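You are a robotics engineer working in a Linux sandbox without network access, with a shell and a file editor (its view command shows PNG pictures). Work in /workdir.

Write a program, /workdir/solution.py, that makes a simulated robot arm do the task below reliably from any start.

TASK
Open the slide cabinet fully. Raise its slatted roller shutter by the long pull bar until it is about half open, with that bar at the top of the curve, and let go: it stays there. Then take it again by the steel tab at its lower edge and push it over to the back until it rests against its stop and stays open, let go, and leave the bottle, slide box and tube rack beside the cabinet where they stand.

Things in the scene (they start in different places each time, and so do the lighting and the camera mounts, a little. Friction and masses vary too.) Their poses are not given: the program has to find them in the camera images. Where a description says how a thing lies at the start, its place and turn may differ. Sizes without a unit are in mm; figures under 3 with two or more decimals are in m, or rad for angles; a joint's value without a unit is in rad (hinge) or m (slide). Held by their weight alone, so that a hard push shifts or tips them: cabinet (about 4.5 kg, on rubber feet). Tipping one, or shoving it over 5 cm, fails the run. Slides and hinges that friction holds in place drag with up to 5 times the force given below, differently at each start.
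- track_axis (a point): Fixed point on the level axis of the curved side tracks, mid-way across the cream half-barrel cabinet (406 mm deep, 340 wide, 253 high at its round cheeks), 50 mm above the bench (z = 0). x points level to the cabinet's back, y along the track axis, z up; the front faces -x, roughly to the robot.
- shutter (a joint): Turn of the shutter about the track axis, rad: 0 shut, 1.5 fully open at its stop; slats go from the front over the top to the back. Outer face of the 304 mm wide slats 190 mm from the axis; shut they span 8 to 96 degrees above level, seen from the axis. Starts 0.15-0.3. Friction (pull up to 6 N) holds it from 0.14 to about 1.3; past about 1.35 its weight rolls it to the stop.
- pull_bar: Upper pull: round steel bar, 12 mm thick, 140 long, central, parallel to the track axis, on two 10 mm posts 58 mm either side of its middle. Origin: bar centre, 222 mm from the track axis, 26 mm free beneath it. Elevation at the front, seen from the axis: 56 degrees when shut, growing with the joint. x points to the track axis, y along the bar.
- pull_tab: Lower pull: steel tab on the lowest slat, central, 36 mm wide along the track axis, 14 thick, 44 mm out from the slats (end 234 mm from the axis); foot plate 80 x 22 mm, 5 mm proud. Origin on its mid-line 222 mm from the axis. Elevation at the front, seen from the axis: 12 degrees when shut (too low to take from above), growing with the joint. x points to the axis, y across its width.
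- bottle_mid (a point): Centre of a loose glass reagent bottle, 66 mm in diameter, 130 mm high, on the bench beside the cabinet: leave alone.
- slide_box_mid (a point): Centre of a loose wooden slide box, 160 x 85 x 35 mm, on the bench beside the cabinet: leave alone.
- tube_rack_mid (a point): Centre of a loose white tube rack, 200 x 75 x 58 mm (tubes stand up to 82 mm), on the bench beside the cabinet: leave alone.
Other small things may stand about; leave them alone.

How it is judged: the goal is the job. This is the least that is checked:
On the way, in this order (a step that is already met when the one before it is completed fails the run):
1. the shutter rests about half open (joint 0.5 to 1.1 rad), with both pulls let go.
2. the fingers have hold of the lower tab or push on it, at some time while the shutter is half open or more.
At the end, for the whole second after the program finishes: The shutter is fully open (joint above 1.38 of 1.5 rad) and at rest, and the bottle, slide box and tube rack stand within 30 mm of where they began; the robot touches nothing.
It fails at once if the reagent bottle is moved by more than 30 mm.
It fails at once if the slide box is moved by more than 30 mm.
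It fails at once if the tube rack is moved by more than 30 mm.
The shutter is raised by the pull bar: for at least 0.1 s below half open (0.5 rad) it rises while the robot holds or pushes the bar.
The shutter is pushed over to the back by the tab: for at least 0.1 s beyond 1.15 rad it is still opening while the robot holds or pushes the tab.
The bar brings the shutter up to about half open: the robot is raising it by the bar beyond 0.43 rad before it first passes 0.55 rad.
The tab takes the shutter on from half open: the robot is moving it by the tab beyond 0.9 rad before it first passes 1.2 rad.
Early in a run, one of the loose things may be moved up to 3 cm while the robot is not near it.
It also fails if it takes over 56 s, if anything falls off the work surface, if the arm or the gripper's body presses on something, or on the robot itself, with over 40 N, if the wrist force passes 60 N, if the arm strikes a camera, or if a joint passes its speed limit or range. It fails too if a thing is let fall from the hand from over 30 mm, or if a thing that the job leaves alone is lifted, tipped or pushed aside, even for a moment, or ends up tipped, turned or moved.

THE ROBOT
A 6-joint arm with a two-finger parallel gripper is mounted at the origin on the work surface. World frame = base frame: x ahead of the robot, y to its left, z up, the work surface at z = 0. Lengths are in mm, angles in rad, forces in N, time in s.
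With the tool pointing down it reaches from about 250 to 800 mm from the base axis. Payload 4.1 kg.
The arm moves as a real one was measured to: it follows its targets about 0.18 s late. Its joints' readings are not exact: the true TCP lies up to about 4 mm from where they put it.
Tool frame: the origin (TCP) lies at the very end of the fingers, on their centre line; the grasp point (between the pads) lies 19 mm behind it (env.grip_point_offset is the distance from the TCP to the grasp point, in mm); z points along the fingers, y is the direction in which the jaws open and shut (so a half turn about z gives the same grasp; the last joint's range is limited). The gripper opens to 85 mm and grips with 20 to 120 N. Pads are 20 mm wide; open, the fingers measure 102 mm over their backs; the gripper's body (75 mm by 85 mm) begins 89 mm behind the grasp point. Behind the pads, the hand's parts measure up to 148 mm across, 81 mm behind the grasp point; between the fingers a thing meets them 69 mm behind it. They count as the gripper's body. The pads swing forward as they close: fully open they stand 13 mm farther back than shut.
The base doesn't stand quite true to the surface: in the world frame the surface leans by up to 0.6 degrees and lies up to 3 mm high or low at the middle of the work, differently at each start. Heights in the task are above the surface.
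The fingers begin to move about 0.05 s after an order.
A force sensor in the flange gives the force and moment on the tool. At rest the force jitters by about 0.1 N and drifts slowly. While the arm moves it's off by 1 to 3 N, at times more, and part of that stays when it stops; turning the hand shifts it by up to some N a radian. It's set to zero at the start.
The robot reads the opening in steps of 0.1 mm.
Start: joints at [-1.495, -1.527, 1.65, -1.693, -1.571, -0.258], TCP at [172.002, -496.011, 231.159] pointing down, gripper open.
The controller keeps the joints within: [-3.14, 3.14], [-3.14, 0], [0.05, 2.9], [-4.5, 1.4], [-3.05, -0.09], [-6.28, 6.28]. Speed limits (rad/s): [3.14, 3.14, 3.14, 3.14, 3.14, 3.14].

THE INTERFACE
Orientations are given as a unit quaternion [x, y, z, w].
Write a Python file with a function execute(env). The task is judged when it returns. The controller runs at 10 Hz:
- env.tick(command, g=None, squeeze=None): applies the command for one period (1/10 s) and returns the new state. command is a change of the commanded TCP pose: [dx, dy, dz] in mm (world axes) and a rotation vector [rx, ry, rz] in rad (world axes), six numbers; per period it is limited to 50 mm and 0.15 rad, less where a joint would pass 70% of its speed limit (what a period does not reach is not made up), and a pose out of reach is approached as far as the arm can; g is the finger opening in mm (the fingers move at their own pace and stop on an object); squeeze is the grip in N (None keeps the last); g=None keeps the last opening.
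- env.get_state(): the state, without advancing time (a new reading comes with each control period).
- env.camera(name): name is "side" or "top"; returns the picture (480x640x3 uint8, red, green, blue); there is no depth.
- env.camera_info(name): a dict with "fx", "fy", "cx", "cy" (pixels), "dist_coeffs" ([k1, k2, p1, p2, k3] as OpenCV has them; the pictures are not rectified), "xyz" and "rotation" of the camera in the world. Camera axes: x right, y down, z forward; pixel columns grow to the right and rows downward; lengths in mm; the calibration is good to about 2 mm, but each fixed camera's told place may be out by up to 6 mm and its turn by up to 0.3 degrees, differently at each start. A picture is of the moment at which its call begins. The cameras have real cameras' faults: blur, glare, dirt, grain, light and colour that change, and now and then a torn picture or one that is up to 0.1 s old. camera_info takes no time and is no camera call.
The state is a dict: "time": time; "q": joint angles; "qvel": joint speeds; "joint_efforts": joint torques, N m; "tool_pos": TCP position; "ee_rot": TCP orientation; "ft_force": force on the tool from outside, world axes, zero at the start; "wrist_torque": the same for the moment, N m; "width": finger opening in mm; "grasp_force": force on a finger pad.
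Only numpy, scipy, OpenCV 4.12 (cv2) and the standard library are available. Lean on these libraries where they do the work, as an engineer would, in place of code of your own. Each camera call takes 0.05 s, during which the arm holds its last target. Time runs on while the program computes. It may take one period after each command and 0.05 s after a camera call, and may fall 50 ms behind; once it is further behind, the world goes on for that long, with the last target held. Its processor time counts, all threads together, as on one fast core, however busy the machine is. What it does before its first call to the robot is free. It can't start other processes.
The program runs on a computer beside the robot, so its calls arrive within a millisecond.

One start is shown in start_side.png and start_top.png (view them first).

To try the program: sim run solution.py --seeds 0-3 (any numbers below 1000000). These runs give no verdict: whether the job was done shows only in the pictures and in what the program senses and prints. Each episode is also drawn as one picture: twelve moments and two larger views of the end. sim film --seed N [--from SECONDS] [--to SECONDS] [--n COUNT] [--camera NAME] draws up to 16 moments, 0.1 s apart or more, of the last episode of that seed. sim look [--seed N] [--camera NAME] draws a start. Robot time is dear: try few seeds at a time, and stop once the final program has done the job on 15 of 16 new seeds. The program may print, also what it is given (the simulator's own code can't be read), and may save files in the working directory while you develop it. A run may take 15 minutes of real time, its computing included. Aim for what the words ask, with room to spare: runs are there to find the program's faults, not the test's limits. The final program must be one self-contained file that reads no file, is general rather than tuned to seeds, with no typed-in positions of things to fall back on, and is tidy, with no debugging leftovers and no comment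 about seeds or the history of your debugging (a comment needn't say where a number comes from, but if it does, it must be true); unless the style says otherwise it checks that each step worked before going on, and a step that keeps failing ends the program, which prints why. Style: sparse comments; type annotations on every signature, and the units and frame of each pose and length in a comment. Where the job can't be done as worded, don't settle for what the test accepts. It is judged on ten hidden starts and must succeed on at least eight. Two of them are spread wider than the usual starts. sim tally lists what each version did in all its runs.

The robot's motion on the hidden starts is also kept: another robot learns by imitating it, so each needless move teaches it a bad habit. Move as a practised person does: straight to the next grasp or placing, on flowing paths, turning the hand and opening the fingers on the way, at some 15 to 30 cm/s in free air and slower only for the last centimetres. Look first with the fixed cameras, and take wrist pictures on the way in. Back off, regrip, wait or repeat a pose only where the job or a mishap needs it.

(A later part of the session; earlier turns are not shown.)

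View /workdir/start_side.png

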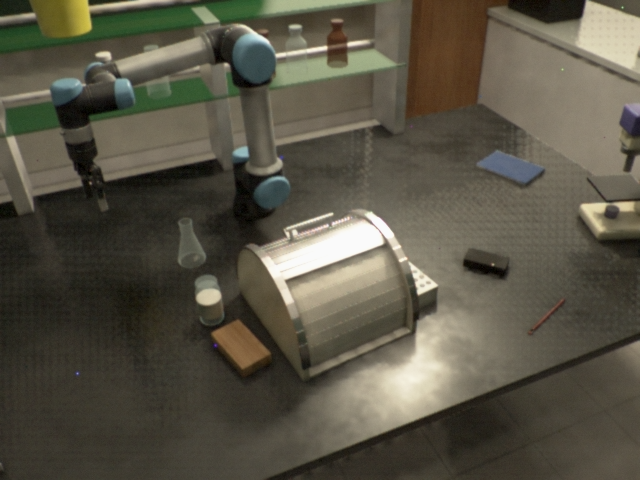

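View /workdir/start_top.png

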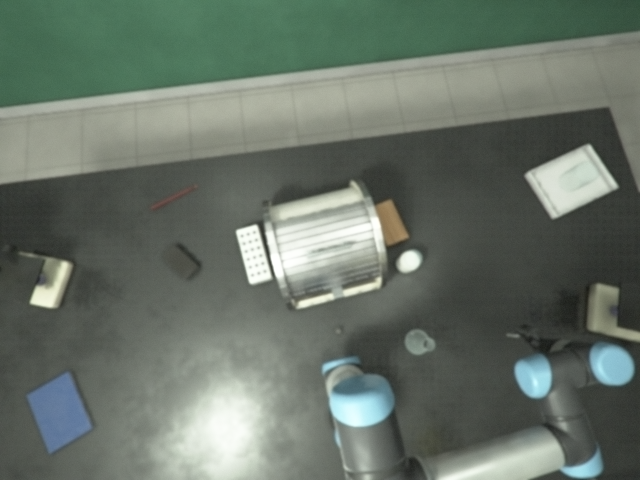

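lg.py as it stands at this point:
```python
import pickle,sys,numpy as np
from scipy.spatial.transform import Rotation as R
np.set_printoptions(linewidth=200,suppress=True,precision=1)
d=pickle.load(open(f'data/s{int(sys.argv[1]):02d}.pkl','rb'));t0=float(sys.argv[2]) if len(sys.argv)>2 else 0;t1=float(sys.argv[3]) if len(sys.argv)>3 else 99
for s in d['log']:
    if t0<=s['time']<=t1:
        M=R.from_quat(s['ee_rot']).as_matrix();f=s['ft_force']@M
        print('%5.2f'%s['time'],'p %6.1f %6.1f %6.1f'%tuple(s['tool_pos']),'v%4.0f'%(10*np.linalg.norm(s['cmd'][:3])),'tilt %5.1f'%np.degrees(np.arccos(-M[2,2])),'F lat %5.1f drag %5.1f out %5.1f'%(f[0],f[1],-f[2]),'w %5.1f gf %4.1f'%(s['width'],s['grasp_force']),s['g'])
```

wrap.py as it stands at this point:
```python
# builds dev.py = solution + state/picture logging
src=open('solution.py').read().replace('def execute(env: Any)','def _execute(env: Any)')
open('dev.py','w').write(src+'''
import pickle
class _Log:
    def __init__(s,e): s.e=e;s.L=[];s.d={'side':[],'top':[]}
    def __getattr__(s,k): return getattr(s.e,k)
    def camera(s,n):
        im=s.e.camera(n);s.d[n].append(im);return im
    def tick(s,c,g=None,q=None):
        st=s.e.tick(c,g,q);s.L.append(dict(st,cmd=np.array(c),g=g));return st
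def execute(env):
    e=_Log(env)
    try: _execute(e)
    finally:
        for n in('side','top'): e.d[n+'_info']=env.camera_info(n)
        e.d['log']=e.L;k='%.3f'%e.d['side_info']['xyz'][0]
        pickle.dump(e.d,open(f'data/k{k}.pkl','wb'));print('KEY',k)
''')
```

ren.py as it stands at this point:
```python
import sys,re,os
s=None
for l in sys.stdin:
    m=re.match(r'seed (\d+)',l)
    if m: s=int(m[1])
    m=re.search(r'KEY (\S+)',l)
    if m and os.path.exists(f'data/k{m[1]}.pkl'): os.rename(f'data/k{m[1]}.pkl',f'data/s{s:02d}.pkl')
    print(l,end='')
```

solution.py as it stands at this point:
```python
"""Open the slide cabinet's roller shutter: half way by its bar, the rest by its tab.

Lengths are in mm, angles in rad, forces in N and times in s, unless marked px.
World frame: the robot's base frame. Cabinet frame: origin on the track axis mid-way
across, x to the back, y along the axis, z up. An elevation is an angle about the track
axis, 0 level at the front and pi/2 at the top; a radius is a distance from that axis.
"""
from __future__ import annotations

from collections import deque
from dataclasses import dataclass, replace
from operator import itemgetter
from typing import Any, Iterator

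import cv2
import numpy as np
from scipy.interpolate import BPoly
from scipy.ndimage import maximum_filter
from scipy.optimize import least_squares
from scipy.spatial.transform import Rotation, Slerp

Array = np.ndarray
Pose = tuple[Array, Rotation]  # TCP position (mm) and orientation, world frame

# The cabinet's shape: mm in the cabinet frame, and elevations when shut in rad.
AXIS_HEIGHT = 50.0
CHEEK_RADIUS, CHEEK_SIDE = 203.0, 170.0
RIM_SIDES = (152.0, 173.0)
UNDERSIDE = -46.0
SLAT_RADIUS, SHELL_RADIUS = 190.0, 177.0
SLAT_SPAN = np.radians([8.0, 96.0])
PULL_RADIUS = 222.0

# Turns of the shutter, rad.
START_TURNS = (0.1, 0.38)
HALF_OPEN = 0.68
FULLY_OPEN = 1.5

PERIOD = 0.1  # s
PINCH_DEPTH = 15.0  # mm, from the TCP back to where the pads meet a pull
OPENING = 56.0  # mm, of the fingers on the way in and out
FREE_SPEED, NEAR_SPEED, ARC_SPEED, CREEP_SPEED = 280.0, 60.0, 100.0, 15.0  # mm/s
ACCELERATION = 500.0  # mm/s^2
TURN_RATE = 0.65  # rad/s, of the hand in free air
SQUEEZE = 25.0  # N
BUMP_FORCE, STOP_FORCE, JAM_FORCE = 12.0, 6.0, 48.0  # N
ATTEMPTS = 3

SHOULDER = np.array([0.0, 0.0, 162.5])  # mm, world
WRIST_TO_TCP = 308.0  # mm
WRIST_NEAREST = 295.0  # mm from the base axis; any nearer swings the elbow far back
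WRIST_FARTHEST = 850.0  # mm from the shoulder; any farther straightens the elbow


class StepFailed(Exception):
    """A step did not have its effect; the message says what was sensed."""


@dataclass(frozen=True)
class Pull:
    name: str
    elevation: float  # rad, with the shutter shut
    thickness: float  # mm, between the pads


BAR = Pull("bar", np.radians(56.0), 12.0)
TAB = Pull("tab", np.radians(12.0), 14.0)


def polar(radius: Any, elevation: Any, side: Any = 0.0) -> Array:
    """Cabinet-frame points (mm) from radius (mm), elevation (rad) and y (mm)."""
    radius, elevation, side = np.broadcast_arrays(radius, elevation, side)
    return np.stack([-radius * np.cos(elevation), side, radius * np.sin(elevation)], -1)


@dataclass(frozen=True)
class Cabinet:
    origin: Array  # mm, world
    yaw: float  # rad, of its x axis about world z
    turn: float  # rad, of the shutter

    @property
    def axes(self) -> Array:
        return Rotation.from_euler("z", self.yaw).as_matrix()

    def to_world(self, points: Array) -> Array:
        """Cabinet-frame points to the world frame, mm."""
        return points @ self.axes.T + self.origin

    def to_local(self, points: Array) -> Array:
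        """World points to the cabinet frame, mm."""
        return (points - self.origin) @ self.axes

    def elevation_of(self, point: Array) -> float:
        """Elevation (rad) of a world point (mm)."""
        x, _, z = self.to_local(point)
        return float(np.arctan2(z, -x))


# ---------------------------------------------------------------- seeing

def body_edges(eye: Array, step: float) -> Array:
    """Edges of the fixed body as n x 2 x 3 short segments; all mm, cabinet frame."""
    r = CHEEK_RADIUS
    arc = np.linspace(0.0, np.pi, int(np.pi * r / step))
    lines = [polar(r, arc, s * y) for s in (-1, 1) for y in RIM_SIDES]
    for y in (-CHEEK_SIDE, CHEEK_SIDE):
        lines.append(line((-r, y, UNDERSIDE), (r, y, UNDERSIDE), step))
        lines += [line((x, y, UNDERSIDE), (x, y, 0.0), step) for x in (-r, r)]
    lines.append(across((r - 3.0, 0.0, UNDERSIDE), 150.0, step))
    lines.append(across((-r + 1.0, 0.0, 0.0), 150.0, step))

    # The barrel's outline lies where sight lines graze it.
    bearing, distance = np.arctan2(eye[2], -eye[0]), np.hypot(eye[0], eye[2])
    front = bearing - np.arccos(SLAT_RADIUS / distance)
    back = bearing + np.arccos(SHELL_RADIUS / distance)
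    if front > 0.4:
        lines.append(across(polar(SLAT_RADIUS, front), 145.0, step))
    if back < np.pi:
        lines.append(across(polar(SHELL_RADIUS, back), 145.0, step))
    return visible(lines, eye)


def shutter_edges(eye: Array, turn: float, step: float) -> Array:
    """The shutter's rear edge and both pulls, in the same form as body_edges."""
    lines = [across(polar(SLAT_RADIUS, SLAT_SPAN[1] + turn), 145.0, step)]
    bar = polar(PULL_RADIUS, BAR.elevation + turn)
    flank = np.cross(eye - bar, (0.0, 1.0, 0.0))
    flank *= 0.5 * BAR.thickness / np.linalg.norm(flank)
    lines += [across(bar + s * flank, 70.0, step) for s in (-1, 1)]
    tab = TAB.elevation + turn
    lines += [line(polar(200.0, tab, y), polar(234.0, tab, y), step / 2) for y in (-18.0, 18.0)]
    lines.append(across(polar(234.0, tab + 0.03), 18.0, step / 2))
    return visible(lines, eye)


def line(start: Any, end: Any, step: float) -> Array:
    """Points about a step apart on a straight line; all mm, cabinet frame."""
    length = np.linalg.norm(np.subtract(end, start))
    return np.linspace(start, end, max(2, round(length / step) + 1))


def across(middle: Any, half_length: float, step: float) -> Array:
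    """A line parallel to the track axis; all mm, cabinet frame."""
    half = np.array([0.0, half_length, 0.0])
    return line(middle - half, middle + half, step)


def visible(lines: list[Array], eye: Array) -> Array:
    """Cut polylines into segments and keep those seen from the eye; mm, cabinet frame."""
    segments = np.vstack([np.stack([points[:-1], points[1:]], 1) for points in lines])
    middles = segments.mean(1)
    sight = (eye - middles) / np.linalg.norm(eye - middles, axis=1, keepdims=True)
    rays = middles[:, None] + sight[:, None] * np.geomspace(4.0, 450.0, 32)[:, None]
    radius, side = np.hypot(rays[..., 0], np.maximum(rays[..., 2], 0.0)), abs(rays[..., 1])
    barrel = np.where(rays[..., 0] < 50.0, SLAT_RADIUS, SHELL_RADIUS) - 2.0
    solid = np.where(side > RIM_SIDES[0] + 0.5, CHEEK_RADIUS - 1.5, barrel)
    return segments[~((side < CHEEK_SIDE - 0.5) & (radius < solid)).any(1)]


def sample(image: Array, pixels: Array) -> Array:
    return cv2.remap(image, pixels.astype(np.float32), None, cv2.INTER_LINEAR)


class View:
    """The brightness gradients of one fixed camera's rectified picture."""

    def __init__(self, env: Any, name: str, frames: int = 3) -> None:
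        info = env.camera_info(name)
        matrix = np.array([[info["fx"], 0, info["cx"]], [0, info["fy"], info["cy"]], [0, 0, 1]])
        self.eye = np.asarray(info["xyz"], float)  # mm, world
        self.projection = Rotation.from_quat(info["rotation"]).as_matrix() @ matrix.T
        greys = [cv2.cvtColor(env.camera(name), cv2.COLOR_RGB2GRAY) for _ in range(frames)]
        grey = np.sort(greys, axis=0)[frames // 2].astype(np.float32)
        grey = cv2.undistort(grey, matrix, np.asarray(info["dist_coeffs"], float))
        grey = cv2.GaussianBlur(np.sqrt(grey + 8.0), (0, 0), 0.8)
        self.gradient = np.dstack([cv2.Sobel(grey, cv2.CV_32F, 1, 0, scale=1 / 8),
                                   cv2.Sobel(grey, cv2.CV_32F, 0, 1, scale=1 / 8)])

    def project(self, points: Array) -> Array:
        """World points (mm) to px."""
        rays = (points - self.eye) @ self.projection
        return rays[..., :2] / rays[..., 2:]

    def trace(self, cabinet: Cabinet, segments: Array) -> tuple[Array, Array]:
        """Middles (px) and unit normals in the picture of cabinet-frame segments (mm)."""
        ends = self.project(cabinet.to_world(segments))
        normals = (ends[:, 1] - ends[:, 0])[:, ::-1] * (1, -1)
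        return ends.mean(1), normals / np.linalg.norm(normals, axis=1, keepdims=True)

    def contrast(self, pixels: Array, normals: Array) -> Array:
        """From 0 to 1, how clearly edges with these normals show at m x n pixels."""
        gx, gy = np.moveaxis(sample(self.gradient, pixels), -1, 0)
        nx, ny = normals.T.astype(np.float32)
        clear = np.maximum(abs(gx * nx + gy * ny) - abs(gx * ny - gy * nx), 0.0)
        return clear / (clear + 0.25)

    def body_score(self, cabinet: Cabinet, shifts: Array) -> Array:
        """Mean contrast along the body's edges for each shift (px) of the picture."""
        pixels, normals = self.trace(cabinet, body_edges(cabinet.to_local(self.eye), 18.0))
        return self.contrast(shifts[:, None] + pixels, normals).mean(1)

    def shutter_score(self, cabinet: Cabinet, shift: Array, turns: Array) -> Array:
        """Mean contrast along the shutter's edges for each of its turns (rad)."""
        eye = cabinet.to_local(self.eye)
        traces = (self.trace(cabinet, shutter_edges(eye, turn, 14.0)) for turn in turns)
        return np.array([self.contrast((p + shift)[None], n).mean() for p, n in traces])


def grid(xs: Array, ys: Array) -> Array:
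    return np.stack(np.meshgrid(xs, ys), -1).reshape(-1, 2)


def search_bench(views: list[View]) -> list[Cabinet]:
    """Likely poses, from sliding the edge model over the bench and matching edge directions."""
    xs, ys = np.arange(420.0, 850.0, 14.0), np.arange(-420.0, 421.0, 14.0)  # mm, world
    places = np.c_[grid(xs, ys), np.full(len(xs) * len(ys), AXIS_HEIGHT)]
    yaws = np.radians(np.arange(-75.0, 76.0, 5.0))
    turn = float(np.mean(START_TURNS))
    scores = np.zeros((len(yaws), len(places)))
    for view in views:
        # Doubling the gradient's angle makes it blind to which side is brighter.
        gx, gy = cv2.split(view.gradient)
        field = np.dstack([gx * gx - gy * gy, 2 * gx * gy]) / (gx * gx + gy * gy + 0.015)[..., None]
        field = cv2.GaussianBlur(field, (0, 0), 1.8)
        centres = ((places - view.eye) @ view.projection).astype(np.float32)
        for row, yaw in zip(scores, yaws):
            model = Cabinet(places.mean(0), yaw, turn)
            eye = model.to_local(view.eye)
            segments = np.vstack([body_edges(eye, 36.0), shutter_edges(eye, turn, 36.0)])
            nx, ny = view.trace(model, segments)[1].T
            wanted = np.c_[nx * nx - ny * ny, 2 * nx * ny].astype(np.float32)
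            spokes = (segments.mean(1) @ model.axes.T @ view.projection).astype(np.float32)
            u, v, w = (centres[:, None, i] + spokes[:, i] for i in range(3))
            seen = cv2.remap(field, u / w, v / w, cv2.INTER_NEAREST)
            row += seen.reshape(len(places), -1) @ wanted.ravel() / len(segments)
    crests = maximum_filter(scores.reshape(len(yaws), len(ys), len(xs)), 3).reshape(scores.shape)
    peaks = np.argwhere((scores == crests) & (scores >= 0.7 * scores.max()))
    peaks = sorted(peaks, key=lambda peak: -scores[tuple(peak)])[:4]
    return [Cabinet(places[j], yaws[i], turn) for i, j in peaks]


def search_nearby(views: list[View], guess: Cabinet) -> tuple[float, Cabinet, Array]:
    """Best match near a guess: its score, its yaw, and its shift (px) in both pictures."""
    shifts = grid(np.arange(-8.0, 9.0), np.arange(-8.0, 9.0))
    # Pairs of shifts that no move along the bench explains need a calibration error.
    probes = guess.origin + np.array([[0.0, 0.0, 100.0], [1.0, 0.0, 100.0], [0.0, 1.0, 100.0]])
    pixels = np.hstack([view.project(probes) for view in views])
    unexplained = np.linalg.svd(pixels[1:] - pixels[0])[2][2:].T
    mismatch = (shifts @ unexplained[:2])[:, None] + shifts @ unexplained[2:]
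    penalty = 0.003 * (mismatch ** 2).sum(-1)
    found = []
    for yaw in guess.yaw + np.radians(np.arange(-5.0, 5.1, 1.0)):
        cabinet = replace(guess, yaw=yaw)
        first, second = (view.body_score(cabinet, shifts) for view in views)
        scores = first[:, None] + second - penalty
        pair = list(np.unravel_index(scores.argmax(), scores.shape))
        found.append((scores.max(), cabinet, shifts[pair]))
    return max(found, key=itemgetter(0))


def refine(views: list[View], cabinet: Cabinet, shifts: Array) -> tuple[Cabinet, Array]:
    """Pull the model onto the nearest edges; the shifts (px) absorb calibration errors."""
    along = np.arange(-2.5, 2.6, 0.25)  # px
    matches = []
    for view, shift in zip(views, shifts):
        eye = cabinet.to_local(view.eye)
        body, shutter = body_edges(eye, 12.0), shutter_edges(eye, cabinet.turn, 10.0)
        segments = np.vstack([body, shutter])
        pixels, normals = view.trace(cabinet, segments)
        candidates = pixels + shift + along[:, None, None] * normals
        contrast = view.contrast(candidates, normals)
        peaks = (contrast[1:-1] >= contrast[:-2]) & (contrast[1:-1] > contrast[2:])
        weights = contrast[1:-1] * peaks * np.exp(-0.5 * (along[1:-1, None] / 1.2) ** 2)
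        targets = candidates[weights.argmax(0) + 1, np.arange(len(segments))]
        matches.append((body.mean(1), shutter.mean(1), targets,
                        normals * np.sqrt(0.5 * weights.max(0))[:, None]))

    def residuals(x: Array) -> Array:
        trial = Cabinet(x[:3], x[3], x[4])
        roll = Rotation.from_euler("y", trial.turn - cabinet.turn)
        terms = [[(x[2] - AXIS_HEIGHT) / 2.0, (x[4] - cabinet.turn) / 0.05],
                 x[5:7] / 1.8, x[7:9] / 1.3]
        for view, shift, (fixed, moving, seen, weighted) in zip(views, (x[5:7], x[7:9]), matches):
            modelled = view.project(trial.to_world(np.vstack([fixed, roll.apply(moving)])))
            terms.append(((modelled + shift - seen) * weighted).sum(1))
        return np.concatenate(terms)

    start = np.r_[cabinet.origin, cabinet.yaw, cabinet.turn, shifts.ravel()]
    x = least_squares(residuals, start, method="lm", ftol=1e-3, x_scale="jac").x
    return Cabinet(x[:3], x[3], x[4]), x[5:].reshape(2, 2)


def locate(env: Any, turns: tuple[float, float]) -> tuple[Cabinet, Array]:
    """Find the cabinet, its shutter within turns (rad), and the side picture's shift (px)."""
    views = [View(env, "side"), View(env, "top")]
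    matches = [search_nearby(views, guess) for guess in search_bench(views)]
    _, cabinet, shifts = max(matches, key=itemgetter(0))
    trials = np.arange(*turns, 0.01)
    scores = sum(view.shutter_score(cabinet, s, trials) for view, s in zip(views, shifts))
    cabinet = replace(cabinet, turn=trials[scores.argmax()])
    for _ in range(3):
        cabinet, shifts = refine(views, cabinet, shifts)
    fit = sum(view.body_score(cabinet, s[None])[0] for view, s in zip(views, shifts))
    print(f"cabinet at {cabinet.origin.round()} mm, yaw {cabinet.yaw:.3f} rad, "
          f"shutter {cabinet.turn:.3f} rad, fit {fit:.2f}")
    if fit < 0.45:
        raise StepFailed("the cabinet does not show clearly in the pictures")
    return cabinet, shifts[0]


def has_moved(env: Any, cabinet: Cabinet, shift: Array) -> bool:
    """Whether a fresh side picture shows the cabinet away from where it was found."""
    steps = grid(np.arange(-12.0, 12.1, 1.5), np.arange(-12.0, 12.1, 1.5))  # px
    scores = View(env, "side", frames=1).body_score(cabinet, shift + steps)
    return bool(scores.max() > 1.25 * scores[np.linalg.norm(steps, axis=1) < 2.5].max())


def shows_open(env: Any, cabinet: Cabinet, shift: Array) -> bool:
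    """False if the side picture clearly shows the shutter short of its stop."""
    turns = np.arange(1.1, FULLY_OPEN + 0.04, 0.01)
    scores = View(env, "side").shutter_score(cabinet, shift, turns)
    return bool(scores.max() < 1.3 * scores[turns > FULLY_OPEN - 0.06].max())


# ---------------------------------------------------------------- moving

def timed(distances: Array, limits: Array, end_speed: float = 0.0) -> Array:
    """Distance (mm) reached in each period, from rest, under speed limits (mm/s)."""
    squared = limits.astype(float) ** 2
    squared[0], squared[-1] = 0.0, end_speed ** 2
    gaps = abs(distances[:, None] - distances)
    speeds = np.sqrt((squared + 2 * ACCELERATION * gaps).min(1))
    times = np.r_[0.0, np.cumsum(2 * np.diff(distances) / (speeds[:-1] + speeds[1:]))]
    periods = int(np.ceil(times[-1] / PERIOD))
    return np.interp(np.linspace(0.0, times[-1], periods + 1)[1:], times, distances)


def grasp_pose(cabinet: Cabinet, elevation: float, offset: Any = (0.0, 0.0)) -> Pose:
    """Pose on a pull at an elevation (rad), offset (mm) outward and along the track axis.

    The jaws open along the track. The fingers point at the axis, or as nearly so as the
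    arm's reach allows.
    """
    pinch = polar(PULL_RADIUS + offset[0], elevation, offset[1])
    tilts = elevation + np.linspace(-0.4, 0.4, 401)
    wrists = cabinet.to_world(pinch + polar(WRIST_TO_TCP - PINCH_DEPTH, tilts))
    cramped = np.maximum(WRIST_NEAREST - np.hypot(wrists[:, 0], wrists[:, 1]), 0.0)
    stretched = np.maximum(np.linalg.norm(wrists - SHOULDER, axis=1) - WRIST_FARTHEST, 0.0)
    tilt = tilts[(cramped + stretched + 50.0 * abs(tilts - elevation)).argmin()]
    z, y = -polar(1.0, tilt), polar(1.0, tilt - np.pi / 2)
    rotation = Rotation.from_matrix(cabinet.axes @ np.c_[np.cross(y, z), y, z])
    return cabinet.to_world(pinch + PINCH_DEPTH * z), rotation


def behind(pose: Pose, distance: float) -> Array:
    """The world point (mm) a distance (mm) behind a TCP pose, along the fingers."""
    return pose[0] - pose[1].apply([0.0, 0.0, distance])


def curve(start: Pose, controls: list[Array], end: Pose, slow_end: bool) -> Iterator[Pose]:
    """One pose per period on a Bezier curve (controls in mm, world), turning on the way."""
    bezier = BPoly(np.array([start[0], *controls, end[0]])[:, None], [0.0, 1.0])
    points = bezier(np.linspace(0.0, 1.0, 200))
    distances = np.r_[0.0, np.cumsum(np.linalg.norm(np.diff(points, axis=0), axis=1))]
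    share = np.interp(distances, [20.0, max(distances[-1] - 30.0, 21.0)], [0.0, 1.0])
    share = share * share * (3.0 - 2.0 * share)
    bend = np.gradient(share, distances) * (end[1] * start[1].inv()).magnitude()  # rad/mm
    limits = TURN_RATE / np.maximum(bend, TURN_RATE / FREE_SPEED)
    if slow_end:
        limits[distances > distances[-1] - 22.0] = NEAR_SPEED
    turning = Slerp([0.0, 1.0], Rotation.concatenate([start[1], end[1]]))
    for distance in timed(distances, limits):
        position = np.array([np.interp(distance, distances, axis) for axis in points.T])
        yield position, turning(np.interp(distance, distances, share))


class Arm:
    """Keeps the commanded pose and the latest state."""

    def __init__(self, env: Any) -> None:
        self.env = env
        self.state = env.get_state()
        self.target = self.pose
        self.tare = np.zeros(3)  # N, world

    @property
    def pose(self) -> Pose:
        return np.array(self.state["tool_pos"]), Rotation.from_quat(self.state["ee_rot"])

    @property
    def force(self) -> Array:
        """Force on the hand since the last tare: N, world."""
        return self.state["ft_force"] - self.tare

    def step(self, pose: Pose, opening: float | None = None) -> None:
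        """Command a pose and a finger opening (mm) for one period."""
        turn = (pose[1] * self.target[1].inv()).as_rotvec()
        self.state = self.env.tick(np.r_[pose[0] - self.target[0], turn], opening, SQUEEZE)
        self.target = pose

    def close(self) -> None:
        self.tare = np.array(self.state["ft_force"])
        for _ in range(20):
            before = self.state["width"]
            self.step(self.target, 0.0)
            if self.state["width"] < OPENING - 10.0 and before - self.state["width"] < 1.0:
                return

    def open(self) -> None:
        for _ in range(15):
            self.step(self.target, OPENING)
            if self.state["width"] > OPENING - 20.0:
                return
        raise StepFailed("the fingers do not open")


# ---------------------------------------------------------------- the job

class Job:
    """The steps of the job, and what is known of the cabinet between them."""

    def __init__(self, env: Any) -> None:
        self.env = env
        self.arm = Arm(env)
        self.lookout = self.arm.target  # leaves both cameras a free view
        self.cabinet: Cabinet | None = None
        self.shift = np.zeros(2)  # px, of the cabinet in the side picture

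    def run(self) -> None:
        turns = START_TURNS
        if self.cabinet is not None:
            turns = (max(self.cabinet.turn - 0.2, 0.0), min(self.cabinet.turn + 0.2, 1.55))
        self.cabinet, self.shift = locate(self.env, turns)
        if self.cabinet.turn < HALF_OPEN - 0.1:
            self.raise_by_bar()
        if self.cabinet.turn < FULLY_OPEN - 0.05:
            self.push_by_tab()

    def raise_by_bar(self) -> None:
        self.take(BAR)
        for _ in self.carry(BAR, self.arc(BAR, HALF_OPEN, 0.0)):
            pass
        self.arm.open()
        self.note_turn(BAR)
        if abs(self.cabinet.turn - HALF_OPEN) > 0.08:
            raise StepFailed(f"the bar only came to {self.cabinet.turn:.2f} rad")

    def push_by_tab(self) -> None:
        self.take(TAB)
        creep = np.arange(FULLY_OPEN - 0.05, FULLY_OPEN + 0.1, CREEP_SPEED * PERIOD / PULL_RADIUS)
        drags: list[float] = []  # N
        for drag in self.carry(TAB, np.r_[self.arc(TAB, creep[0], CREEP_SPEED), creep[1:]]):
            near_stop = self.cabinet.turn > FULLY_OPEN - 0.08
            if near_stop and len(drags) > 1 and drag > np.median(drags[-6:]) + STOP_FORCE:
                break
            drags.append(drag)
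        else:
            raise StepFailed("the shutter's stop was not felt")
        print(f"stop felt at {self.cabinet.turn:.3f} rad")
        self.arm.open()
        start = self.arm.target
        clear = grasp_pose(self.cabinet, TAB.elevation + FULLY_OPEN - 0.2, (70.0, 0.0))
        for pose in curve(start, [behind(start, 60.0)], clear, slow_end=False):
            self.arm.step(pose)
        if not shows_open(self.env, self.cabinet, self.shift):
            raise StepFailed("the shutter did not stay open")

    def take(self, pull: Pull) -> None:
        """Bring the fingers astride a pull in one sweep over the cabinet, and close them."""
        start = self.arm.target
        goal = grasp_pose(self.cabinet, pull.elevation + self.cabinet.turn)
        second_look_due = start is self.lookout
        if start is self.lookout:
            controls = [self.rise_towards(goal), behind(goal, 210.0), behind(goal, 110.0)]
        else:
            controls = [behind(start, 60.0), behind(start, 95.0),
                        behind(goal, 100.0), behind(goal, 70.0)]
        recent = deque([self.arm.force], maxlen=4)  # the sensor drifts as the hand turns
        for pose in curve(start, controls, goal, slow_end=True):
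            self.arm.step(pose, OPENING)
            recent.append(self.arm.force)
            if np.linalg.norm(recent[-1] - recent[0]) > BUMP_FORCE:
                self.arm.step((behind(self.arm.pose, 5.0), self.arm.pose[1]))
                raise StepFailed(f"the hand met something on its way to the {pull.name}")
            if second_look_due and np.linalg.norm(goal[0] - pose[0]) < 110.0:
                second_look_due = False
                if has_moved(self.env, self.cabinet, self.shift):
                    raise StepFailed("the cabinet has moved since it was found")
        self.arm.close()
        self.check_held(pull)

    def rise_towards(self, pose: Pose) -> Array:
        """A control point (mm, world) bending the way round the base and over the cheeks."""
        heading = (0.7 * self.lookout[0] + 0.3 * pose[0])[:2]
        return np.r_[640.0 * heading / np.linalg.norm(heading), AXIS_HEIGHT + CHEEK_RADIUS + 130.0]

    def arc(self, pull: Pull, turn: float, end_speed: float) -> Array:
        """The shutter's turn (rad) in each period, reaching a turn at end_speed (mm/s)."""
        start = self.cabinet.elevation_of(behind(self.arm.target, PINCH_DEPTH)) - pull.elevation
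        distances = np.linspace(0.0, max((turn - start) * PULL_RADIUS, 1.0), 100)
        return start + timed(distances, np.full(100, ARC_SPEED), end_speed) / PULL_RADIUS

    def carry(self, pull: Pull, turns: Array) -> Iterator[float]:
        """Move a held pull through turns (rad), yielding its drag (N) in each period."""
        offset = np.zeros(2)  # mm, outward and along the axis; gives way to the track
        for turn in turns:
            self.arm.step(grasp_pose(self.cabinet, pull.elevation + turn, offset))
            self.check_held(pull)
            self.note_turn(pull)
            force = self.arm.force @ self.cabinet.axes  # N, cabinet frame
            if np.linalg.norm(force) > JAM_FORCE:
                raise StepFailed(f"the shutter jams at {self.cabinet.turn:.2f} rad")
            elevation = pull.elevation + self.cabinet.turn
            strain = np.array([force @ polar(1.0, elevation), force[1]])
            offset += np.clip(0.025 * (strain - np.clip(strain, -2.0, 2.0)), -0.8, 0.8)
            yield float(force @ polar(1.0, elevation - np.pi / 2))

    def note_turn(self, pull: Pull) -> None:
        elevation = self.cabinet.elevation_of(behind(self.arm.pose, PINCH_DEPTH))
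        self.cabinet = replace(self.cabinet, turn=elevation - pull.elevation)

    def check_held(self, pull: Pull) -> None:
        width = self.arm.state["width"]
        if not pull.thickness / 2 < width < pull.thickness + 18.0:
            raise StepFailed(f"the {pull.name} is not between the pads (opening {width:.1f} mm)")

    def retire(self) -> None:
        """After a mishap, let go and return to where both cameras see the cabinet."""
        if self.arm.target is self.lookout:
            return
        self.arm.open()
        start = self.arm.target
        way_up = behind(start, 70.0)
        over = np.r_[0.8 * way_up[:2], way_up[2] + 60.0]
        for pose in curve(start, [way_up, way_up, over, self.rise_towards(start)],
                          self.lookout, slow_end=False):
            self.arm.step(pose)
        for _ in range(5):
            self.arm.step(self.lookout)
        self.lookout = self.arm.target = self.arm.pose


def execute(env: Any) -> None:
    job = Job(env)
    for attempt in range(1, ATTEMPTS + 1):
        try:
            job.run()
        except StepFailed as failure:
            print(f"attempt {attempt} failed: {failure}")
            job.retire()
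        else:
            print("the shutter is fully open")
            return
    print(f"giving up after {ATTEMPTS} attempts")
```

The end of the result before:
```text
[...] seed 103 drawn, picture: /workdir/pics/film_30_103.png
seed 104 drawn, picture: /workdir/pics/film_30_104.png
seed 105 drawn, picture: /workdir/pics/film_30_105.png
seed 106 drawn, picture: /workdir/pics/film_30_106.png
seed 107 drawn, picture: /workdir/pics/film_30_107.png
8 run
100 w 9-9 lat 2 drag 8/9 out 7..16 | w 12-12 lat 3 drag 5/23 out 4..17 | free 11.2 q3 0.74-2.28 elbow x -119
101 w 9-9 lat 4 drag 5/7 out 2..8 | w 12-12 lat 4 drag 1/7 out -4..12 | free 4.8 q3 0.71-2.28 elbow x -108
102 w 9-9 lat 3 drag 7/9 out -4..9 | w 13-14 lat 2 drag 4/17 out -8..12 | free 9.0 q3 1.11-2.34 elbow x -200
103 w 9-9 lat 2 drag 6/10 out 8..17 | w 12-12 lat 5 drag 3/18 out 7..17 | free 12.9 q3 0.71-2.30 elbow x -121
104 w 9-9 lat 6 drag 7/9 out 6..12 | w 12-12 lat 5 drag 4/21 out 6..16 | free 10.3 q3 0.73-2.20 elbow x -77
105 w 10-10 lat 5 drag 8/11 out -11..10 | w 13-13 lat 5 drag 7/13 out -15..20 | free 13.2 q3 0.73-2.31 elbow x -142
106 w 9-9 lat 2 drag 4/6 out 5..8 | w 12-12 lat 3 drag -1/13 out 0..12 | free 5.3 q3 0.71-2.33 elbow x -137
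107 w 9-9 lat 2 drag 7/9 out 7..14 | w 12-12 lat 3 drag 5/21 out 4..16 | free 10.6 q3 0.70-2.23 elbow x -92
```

```bash
cd /workdir; python3 lg.py 100 4.2 5.6; echo; python3 lg.py 100 8.6 14.3;
```

View /workdir/pics/film_30_100.png

```text
 4.24 p  625.5   18.9  262.2 v  58 tilt  15.9 F lat  -0.6 drag   0.6 out   1.0 w  56.0 gf  0.0 56.0
 4.34 p  627.2   19.1  256.5 v  25 tilt  15.9 F lat  -0.3 drag   0.1 out   1.3 w  56.0 gf  0.0 56.0
 4.44 p  628.3   19.2  252.5 v   0 tilt  15.9 F lat  -0.7 drag   1.0 out   0.3 w  50.1 gf  0.0 0.0
 4.54 p  628.8   19.2  250.5 v   0 tilt  15.9 F lat   0.3 drag   0.8 out   0.5 w  35.1 gf  0.0 0.0
 4.64 p  629.0   19.3  249.9 v   0 tilt  15.9 F lat   0.3 drag  -5.0 out   1.9 w  20.1 gf  3.1 0.0
 4.74 p  629.3   19.3  250.2 v   0 tilt  15.9 F lat  -0.1 drag   1.1 out   6.7 w   9.3 gf 27.5 0.0
 4.84 p  629.3   19.3  250.3 v   0 tilt  16.0 F lat  -0.3 drag   1.4 out   6.7 w   9.3 gf 27.5 0.0
 4.94 p  629.4   19.3  250.2 v  20 tilt  15.9 F lat  -0.4 drag   3.8 out   8.0 w   9.3 gf 27.6 None
 5.04 p  630.1   19.4  250.4 v  59 tilt  15.5 F lat  -0.3 drag   8.7 out  10.5 w   9.3 gf 27.8 None
 5.14 p  633.6   19.6  251.4 v  85 tilt  14.5 F lat  -0.7 drag   9.1 out  10.3 w   9.3 gf 27.8 None
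 5.24 p  639.8   20.0  253.2 v  86 tilt  12.8 F lat  -1.2 drag   9.5 out  10.9 w   9.3 gf 27.9 None
 5.34 p  647.5   20.6  255.0 v  86 tilt  10.7 F lat  -1.6 drag   9.4 out  12.3 w   9.3 gf 27.9 None
 5.44 p  655.7   21.2  256.8 v  86 tilt   8.4 F lat  -1.4 drag   8.2 out  12.1 w   9.3 gf 28.0 None
 5.54 p  664.2   21.7  258.2 v  86 tilt   6.1 F lat  -1.8 drag   8.9 out  11.9 w   9.3 gf 28.0 None

 8.64 p  553.5   13.6  213.3 v   0 tilt  39.1 F lat  -0.5 drag   1.0 out   0.2 w  50.1 gf  0.0 0.0
 8.74 p  554.7   13.7  211.8 v   0 tilt  39.1 F lat  -0.1 drag   0.8 out   0.6 w  35.1 gf  0.0 0.0
 8.84 p  554.9   13.7  210.9 v   0 tilt  39.0 F lat   0.3 drag   7.0 out   5.5 w  20.2 gf  2.7 0.0
 8.94 p  555.2   13.7  211.2 v   0 tilt  39.1 F lat  -0.8 drag   5.7 out  10.7 w  12.1 gf 28.3 0.0
 9.04 p  555.3   13.8  211.2 v   0 tilt  39.1 F lat  -0.9 drag   5.6 out  11.6 w  12.1 gf 28.5 0.0
 9.14 p  555.4   13.7  211.3 v  24 tilt  39.1 F lat  -0.6 drag   6.4 out  12.3 w  12.1 gf 28.5 None
 9.24 p  556.5   13.8  212.1 v  68 tilt  38.7 F lat  -1.2 drag   6.4 out  13.7 w  12.1 gf 28.7 None
 9.34 p  559.9   14.0  214.8 v  93 tilt  37.5 F lat  -1.2 drag   7.0 out  13.8 w  12.1 gf 28.7 None
 9.44 p  565.6   14.4  219.2 v  93 tilt  35.6 F lat  -2.0 drag   5.9 out  14.6 w  12.1 gf 28.7 None
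 9.54 p  572.6   14.9  224.2 v  93 tilt  33.3 F lat  -1.7 drag   5.9 out  11.4 w  12.1 gf 28.5 None
 9.64 p  580.1   15.4  229.1 v  93 tilt  30.8 F lat  -2.3 drag   5.7 out   8.9 w  12.1 gf 28.3 None
 9.74 p  587.9   16.0  233.9 v  93 tilt  28.3 F lat  -1.9 drag   5.5 out   7.7 w  12.1 gf 28.1 None
 9.84 p  596.0   16.5  238.2 v  93 tilt  25.7 F lat   0.1 drag   5.5 out   7.1 w  12.1 gf 28.0 None
 9.94 p  604.5   17.1  242.4 v  93 tilt  23.2 F lat  -1.1 drag   4.2 out   7.1 w  12.1 gf 28.1 None
10.04 p  613.1   17.7  246.1 v  93 tilt  20.6 F lat   0.0 drag   4.4 out   7.0 w  12.1 gf 28.1 None
10.14 p  621.9   18.4  249.4 v  93 tilt  18.1 F lat   0.2 drag   5.1 out   6.3 w  12.1 gf 28.2 None
10.24 p  630.8   19.0  252.4 v  93 tilt  15.5 F lat  -0.6 drag   4.2 out   7.1 w  12.1 gf 28.3 None
10.34 p  639.9   19.7  255.0 v  93 tilt  13.0 F lat   0.3 drag   4.7 out   8.2 w  12.1 gf 28.5 None
10.44 p  649.1   20.3  257.3 v  94 tilt  10.5 F lat   0.9 drag   2.7 out  10.0 w  12.1 gf 28.6 None
10.54 p  658.3   21.0  259.0 v  94 tilt   7.9 F lat   1.1 drag   2.5 out  10.3 w  12.1 gf 28.7 None
10.64 p  667.7   21.7  260.5 v  94 tilt   5.4 F lat  -0.3 drag   3.2 out   9.6 w  12.1 gf 28.8 None
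10.74 p  677.1   22.4  261.5 v  94 tilt   2.8 F lat   0.2 drag   4.0 out  11.4 w  12.1 gf 28.9 None
10.84 p  686.6   23.0  262.1 v  82 tilt   0.3 F lat   1.3 drag   2.0 out  13.0 w  12.1 gf 29.0 None
10.94 p  695.1   23.7  262.2 v  38 tilt   2.0 F lat   1.3 drag   1.4 out  15.2 w  12.1 gf 29.3 None
11.04 p  701.1   24.1  262.2 v  15 tilt   3.6 F lat   2.2 drag   1.2 out  16.8 w  12.1 gf 29.5 None
11.14 p  704.4   24.4  262.1 v  15 tilt   4.6 F lat   1.8 drag   1.4 out  14.1 w  12.1 gf 29.5 None
11.24 p  706.4   24.5  262.1 v  15 tilt   5.2 F lat   2.3 drag   1.2 out  12.5 w  12.1 gf 29.5 None
11.34 p  708.0   24.6  262.1 v  15 tilt   5.7 F lat   2.4 drag   0.6 out  10.8 w  12.1 gf 29.5 None
11.44 p  709.5   24.7  262.0 v  15 tilt   6.1 F lat   3.0 drag   0.5 out   9.9 w  12.1 gf 29.5 None
11.54 p  711.0   24.9  262.0 v  16 tilt   6.3 F lat   1.7 drag   0.8 out   9.3 w  12.1 gf 29.1 None
11.64 p  712.5   25.0  261.9 v  17 tilt   6.3 F lat   2.4 drag   2.1 out   8.3 w  12.1 gf 28.5 None
11.74 p  713.9   25.1  261.7 v  16 tilt   6.1 F lat   2.6 drag   2.3 out   7.6 w  12.1 gf 28.2 None
11.84 p  715.3   25.2  261.6 v  16 tilt   5.8 F lat   2.5 drag   4.2 out   8.0 w  12.1 gf 28.2 None
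11.94 p  716.7   25.3  261.5 v  16 tilt   5.5 F lat   2.5 drag   4.9 out   9.2 w  12.1 gf 28.3 None
12.04 p  718.2   25.3  261.4 v  16 tilt   5.3 F lat   2.8 drag   4.2 out   4.1 w  12.1 gf 27.9 None
12.14 p  719.7   25.5  261.1 v  16 tilt   5.0 F lat   3.3 drag   6.6 out   7.6 w  12.1 gf 29.1 None
12.24 p  721.3   25.6  261.0 v  16 tilt   4.7 F lat   2.7 drag   6.9 out   9.7 w  12.1 gf 30.6 None
12.34 p  722.9   25.7  260.9 v  16 tilt   4.4 F lat   2.5 drag   5.8 out   6.6 w  12.1 gf 31.7 None
12.44 p  724.5   25.7  260.8 v  16 tilt   4.1 F lat   1.8 drag   6.6 out   8.0 w  12.1 gf 33.5 None
12.54 p  726.1   25.9  260.6 v  16 tilt   3.8 F lat   2.1 drag   6.2 out   7.6 w  12.1 gf 35.4 None
12.64 p  727.7   26.0  260.4 v  16 tilt   3.5 F lat   1.6 drag  10.9 out  11.1 w  12.1 gf 37.3 None
12.74 p  728.3   26.0  260.5 v  16 tilt   3.3 F lat   2.0 drag  23.3 out  14.0 w  12.1 gf 37.1 None
12.84 p  729.6   26.2  260.4 v   0 tilt   3.1 F lat   1.7 drag  10.2 out   4.4 w  18.2 gf  4.9 56.0
12.94 p  732.0   26.7  259.6 v   0 tilt   2.7 F lat  -0.2 drag   1.6 out   0.3 w  33.0 gf  0.0 56.0
13.04 p  732.4   26.8  259.3 v   0 tilt   2.7 F lat  -0.4 drag   1.5 out   0.8 w  48.0 gf  0.0 56.0
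13.14 p  732.5   26.8  259.4 v  21 tilt   2.7 F lat  -0.0 drag   1.3 out   0.6 w  56.0 gf  0.0 None
13.24 p  732.5   26.8  260.6 v  63 tilt   2.7 F lat  -0.3 drag   2.0 out   0.2 w  56.0 gf  0.0 None
13.34 p  732.5   26.8  264.5 v 105 tilt   2.7 F lat  -0.2 drag   0.7 out  -1.3 w  56.0 gf  0.0 None
13.44 p  731.9   26.7  272.1 v 147 tilt   2.6 F lat  -1.3 drag   0.3 out   0.2 w  56.0 gf  0.0 None
13.54 p  729.3   26.5  283.0 v 188 tilt   2.0 F lat  -0.4 drag  -1.1 out   0.3 w  56.0 gf  0.0 None
13.64 p  722.6   25.9  296.5 v 189 tilt   0.3 F lat  -0.6 drag  -0.2 out   1.3 w  56.0 gf  0.0 None
13.74 p  711.2   25.0  309.3 v 147 tilt   1.7 F lat  -0.3 drag   0.4 out   1.5 w  56.0 gf  0.0 None
13.84 p  697.9   24.2  318.2 v 105 tilt   2.8 F lat   0.2 drag   0.4 out   0.6 w  56.0 gf  0.0 None
13.94 p  686.1   23.4  323.1 v  63 tilt   3.3 F lat  -0.0 drag   1.0 out   0.5 w  56.0 gf  0.0 None
14.04 p  677.4   22.8  325.5 v  21 tilt   3.5 F lat  -0.3 drag   0.5 out  -0.5 w  56.0 gf  0.0 None
```

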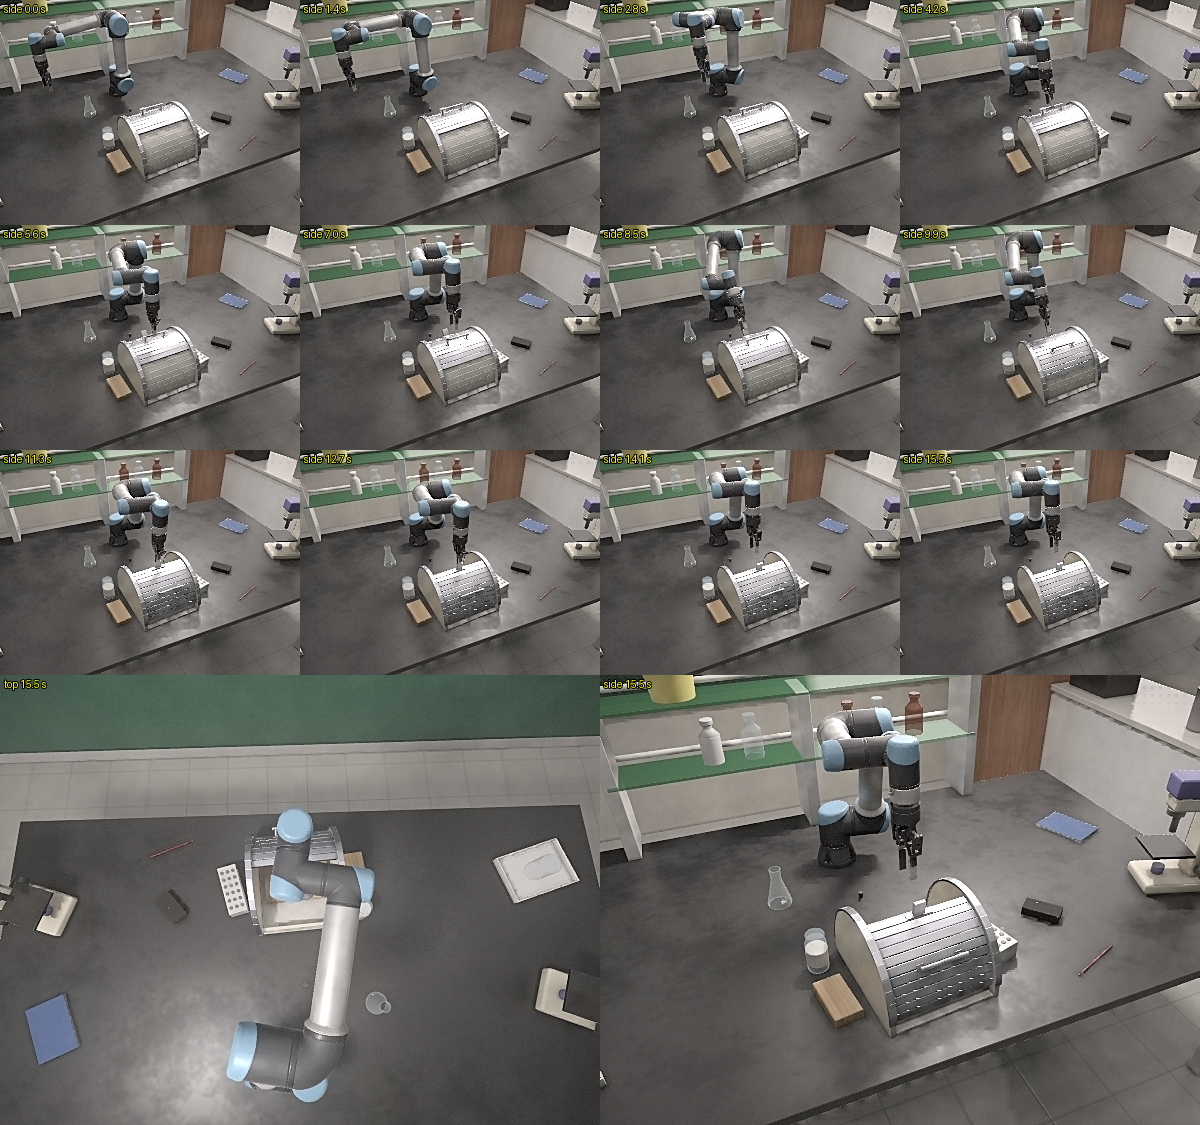

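```bash
cd /workdir; python3 - <<'E'
s=open('solution.py').read()
def rep(a,b):
    global s
    assert s.count(a)==1,a
    s=s.replace(a,b)
rep('''    thickness: float  # mm, between the pads
''','''    thickness: float  # mm, between the pads
    flat: float  # mm of flat face along the pads

    def opening(self, skew: float) -> float:
        """Finger command (mm) that holds this pull with the pads askew (rad), without binding."""
        room = self.flat * np.tan(skew)
        return self.thickness - 2.5 + room if room > 1.0 else 0.0
''')
rep("56.0), 12.0)","56.0), 12.0, 0.0)");rep("12.0), 14.0)","12.0), 14.0, 25.0)")
rep("WRIST_FARTHEST = 850.0","WRIST_FARTHEST = 860.0")
rep("FULLY_OPEN + 0.1, CREEP","FULLY_OPEN + 0.14, CREEP")
rep('''            self.arm.step(grasp_pose(self.cabinet, pull.elevation + turn, offset))
''','''            pose = grasp_pose(self.cabinet, pull.elevation + turn, offset)
            inward = self.cabinet.axes @ polar(-1.0, pull.elevation + turn)
            skew = np.arccos(min(inward @ pose[1].apply([0.0, 0.0, 1.0]), 1.0))
            self.arm.step(pose, pull.opening(skew))
''')
open('solution.py','w').write(s)
E
python3 ik.py | tail -15 | cut -c1-100; python3 wrap.py; sed 's/WRIST_FARTHEST = 860.0/WRIST_FARTHEST = 815.0/; s/WRIST_NEAREST = 295.0/WRIST_NEAREST = 465.0/' dev.py > fault.py; sim run fault.py --seeds 107 | python3 ren.py; python3 lg.py 107 8 14
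```

```text
720 -20 -50 T 12.0 q3 0.62 1.75 q5 -2.17 -1.50 spd 0.40 elb -17 @21 cheek 113 err 0.0 clr 17 [27.94 
720 -20 -25 T 11.4 q3 0.59 2.08 q5 -1.86 -1.46 spd 0.58 elb -38 @21 cheek 135 err 0.0 clr 16 [27.69 
720 -20 0 T 11.1 q3 0.60 2.21 q5 -1.58 -1.35 spd 0.61 elb -72 @64 cheek 141 err 0.0 clr 16 [27.52  0
720 -20 25 T 11.0 q3 0.60 2.07 q5 -1.62 -0.98 spd 0.56 elb -29 @63 cheek 141 err 0.0 clr 16 [27.33  
720 -20 50 T 11.0 q3 0.63 1.71 q5 -1.67 -0.89 spd 0.38 elb 1 @0 cheek 141 err 0.0 clr 17 [27.9   0.0
720 22 -50 T 12.7 q3 0.62 1.75 q5 -2.17 -1.48 spd 0.40 elb -114 @25 cheek 120 err 0.0 clr 17 [27.45 
720 22 -25 T 12.4 q3 0.59 2.08 q5 -1.86 -1.42 spd 0.58 elb -125 @26 cheek 141 err 0.0 clr 16 [27.63 
720 22 0 T 12.3 q3 0.60 2.21 q5 -1.58 -1.33 spd 0.61 elb -106 @28 cheek 141 err 0.0 clr 16 [27.37  0
720 22 25 T 12.2 q3 0.60 2.07 q5 -1.62 -0.98 spd 0.56 elb -52 @75 cheek 141 err 0.0 clr 16 [27.51  0
720 22 50 T 12.3 q3 0.63 1.71 q5 -1.67 -0.89 spd 0.38 elb 1 @0 cheek 141 err 0.0 clr 17 [27.37  0.06
770 0 -50 T 11.8 q3 0.67 1.65 q5 -2.17 -1.50 spd 0.43 elb -34 @20 cheek 121 err 0.0 clr 10 [27.61  0
770 0 -25 T 11.7 q3 0.67 1.96 q5 -1.86 -1.45 spd 0.55 elb -45 @22 cheek 141 err 0.0 clr 10 [27.79  0
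770 0 0 T 11.6 q3 0.65 2.09 q5 -1.57 -1.36 spd 0.60 elb -37 @69 cheek 141 err 0.0 clr 10 [27.41  0.0
770 0 25 T 11.5 q3 0.67 1.96 q5 -1.57 -1.00 spd 0.54 elb -1 @68 cheek 141 err 0.0 clr 10 [27.44  0.0
770 0 50 T 11.4 q3 0.67 1.65 q5 -1.57 -0.89 spd 0.41 elb 1 @0 cheek 141 err 0.0 clr 10 [27.36  0.06]
seed 107: ran (14.54 s, 0.24 s of it while the program computed)
  peaks (forces smoothed over 0.04 s; joint_speed as a share of its limit): {'wrist_N': 24.53, 'joint_speed': 0.49}
  printed:
    cabinet at [709.  -1.  50.] mm, yaw -0.024 rad, shutter 0.238 rad, fit 1.11
    stop felt at 1.538 rad
    the shutter is fully open
    KEY 1781.615
seed 107 drawn, picture: /workdir/pics/film_31_107.png
1 run
 8.09 p  572.2    2.4  214.8 v  25 tilt  20.8 F lat   0.2 drag   0.8 out   0.4 w  56.0 gf  0.0 56.0
 8.19 p  573.5    2.4  210.8 v   0 tilt  20.8 F lat   0.9 drag   0.4 out   0.4 w  50.1 gf  0.0 0.0
 8.29 p  574.1    2.4  208.9 v   0 tilt  20.8 F lat  -0.2 drag   0.7 out   0.9 w  35.1 gf  0.0 0.0
 8.39 p  573.9    2.4  208.0 v   0 tilt  20.7 F lat   0.8 drag   9.4 out   8.5 w  20.2 gf  4.2 0.0
 8.49 p  574.3    2.4  208.4 v   0 tilt  20.8 F lat   0.1 drag   9.9 out  15.7 w  17.5 gf 23.8 0.0
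 8.59 p  574.3    2.4  208.5 v   0 tilt  20.8 F lat  -0.2 drag  10.3 out  16.4 w  17.5 gf 23.8 0.0
 8.69 p  574.5    2.4  208.5 v  26 tilt  20.9 F lat  -0.0 drag   8.1 out  12.2 w  19.3 gf  7.6 19.288224673755256
 8.79 p  575.6    2.3  209.3 v  76 tilt  21.1 F lat  -0.2 drag  11.0 out  17.7 w  18.3 gf 15.7 17.830315169873906
 8.89 p  579.4    2.2  212.6 v 104 tilt  21.8 F lat  -0.5 drag  13.3 out  23.6 w  16.9 gf 22.2 15.894438445037668
 8.99 p  585.7    2.0  217.5 v 105 tilt  23.1 F lat   0.5 drag  10.1 out  18.0 w  15.8 gf 22.3 13.957873514945634
 9.09 p  593.4    1.8  223.0 v 105 tilt  24.7 F lat   0.8 drag   8.0 out  15.3 w  14.6 gf 23.3 0.0
 9.19 p  601.6    1.7  228.2 v  97 tilt  26.2 F lat  -0.4 drag   8.0 out  12.9 w  13.5 gf 23.4 0.0
 9.29 p  609.9    1.4  233.4 v  94 tilt  26.3 F lat   0.1 drag   7.9 out  10.4 w  12.8 gf 24.4 0.0
 9.39 p  618.5    1.1  238.0 v  94 tilt  25.0 F lat  -0.4 drag   6.4 out   9.8 w  12.4 gf 24.2 0.0
 9.49 p  627.2    0.9  242.3 v  94 tilt  22.9 F lat  -0.7 drag   4.3 out   7.8 w  12.4 gf 24.3 0.0
 9.59 p  636.0    0.6  246.1 v  94 tilt  20.5 F lat   0.9 drag   4.7 out   5.5 w  12.3 gf 24.5 0.0
 9.69 p  644.8    0.4  249.4 v  94 tilt  18.0 F lat   1.2 drag   4.5 out   6.9 w  12.3 gf 24.5 0.0
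 9.79 p  653.8    0.1  252.4 v  94 tilt  15.5 F lat   1.4 drag   5.0 out   6.2 w  12.3 gf 24.5 0.0
 9.89 p  663.0   -0.1  254.9 v  94 tilt  12.9 F lat   1.1 drag   5.5 out   7.0 w  12.3 gf 24.6 0.0
 9.99 p  672.2   -0.4  257.1 v  94 tilt  10.4 F lat   0.4 drag   3.3 out   7.0 w  12.3 gf 24.6 0.0
10.09 p  681.6   -0.6  258.9 v  94 tilt   7.9 F lat   1.1 drag   4.2 out   7.0 w  12.3 gf 24.7 0.0
10.19 p  691.0   -0.9  260.3 v  94 tilt   5.3 F lat   1.6 drag   2.3 out   7.0 w  12.3 gf 24.7 0.0
10.29 p  700.6   -1.1  261.1 v 104 tilt   3.0 F lat   2.2 drag   2.8 out   9.0 w  13.2 gf 13.8 13.152399981815128
10.39 p  710.1   -1.2  260.8 v  92 tilt   2.3 F lat   0.6 drag   2.1 out   2.4 w  14.8 gf  1.2 14.819300930938258
10.49 p  719.0   -1.2  260.3 v  43 tilt   2.8 F lat   0.2 drag   1.8 out   2.3 w  15.6 gf  1.1 15.637157675058653
10.59 p  725.5   -1.3  260.0 v  16 tilt   3.6 F lat   0.7 drag   1.6 out   1.6 w  15.9 gf  0.9 15.946001528191879
10.69 p  729.4   -1.4  259.9 v  16 tilt   4.2 F lat   0.8 drag   2.2 out   3.1 w  16.2 gf  2.4 16.20437640662243
10.79 p  731.9   -1.5  259.8 v  16 tilt   4.6 F lat   0.3 drag   2.2 out   3.4 w  16.5 gf  2.5 16.515717345856146
10.89 p  733.8   -1.5  259.7 v  16 tilt   4.9 F lat   0.8 drag   1.9 out   3.6 w  16.8 gf  2.2 16.828561109566103
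10.99 p  735.6   -1.6  259.6 v  16 tilt   5.2 F lat   0.3 drag   1.8 out   3.1 w  17.1 gf  2.1 17.090485537967098
11.09 p  737.2   -1.6  259.4 v  16 tilt   5.4 F lat   0.6 drag   1.8 out   2.3 w  17.4 gf  1.5 17.406349994435097
11.19 p  738.8   -1.6  259.3 v  16 tilt   5.7 F lat   0.5 drag   2.2 out   2.1 w  17.7 gf  1.0 17.724010611109428
11.29 p  740.3   -1.6  259.0 v  16 tilt   6.0 F lat   0.6 drag   2.1 out   1.1 w  18.0 gf  0.9 17.990177456740263
11.39 p  742.0   -1.7  258.9 v  16 tilt   6.2 F lat   0.3 drag   1.5 out   1.7 w  18.3 gf  0.8 18.311412368164255
11.49 p  743.5   -1.7  258.6 v  16 tilt   6.5 F lat   0.6 drag   1.3 out   1.6 w  18.7 gf  0.7 18.6347548121929
11.59 p  745.1   -1.7  258.4 v  16 tilt   6.8 F lat   0.5 drag   1.2 out   2.8 w  18.9 gf  0.7 18.90589956142528
11.69 p  746.7   -1.7  258.2 v  16 tilt   7.0 F lat   0.4 drag   1.6 out   2.2 w  19.2 gf  0.7 19.233406240240583
11.79 p  748.2   -1.8  257.9 v  16 tilt   7.3 F lat  -0.4 drag   1.1 out   2.1 w  19.5 gf  0.7 19.508187626948125
11.89 p  749.8   -1.8  257.7 v  16 tilt   7.5 F lat   0.5 drag   1.7 out   1.9 w  19.8 gf  0.7 19.8402629542026
11.99 p  751.1   -1.9  257.6 v  16 tilt   7.7 F lat   0.2 drag  10.3 out   8.9 w  20.1 gf  5.6 20.119026224421898
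12.09 p  752.6   -1.9  257.6 v   0 tilt   8.0 F lat   0.2 drag   1.1 out   0.3 w  26.1 gf  0.0 56.0
12.19 p  753.6   -1.9  256.9 v   0 tilt   8.1 F lat  -0.1 drag   0.7 out   0.3 w  41.1 gf  0.0 56.0
12.29 p  753.9   -1.9  256.9 v  25 tilt   8.1 F lat   0.0 drag   0.7 out  -0.1 w  55.3 gf  0.0 None
12.39 p  753.8   -1.9  258.3 v  74 tilt   8.1 F lat  -0.4 drag   1.0 out  -0.2 w  56.0 gf  0.0 None
12.49 p  752.9   -1.9  262.8 v 123 tilt   8.1 F lat   0.1 drag  -0.3 out  -0.3 w  56.0 gf  0.0 None
12.59 p  750.6   -1.8  271.4 v 173 tilt   8.0 F lat  -0.6 drag   0.6 out  -1.5 w  56.0 gf  0.0 None
12.69 p  745.5   -1.7  283.8 v 209 tilt   7.5 F lat  -0.1 drag  -0.8 out  -1.1 w  56.0 gf  0.0 None
12.79 p  736.4   -1.6  298.2 v 172 tilt   6.5 F lat   0.6 drag  -0.2 out   0.8 w  56.0 gf  0.0 None
12.89 p  724.3   -1.3  310.4 v 123 tilt   5.7 F lat  -0.1 drag   0.4 out   0.8 w  56.0 gf  0.0 None
12.99 p  712.2   -1.0  318.5 v  74 tilt   5.4 F lat  -0.4 drag   0.7 out   0.4 w  56.0 gf  0.0 None
13.09 p  702.6   -0.7  323.2 v  25 tilt   5.2 F lat   0.3 drag   1.2 out   1.0 w  56.0 gf  0.0 None
```

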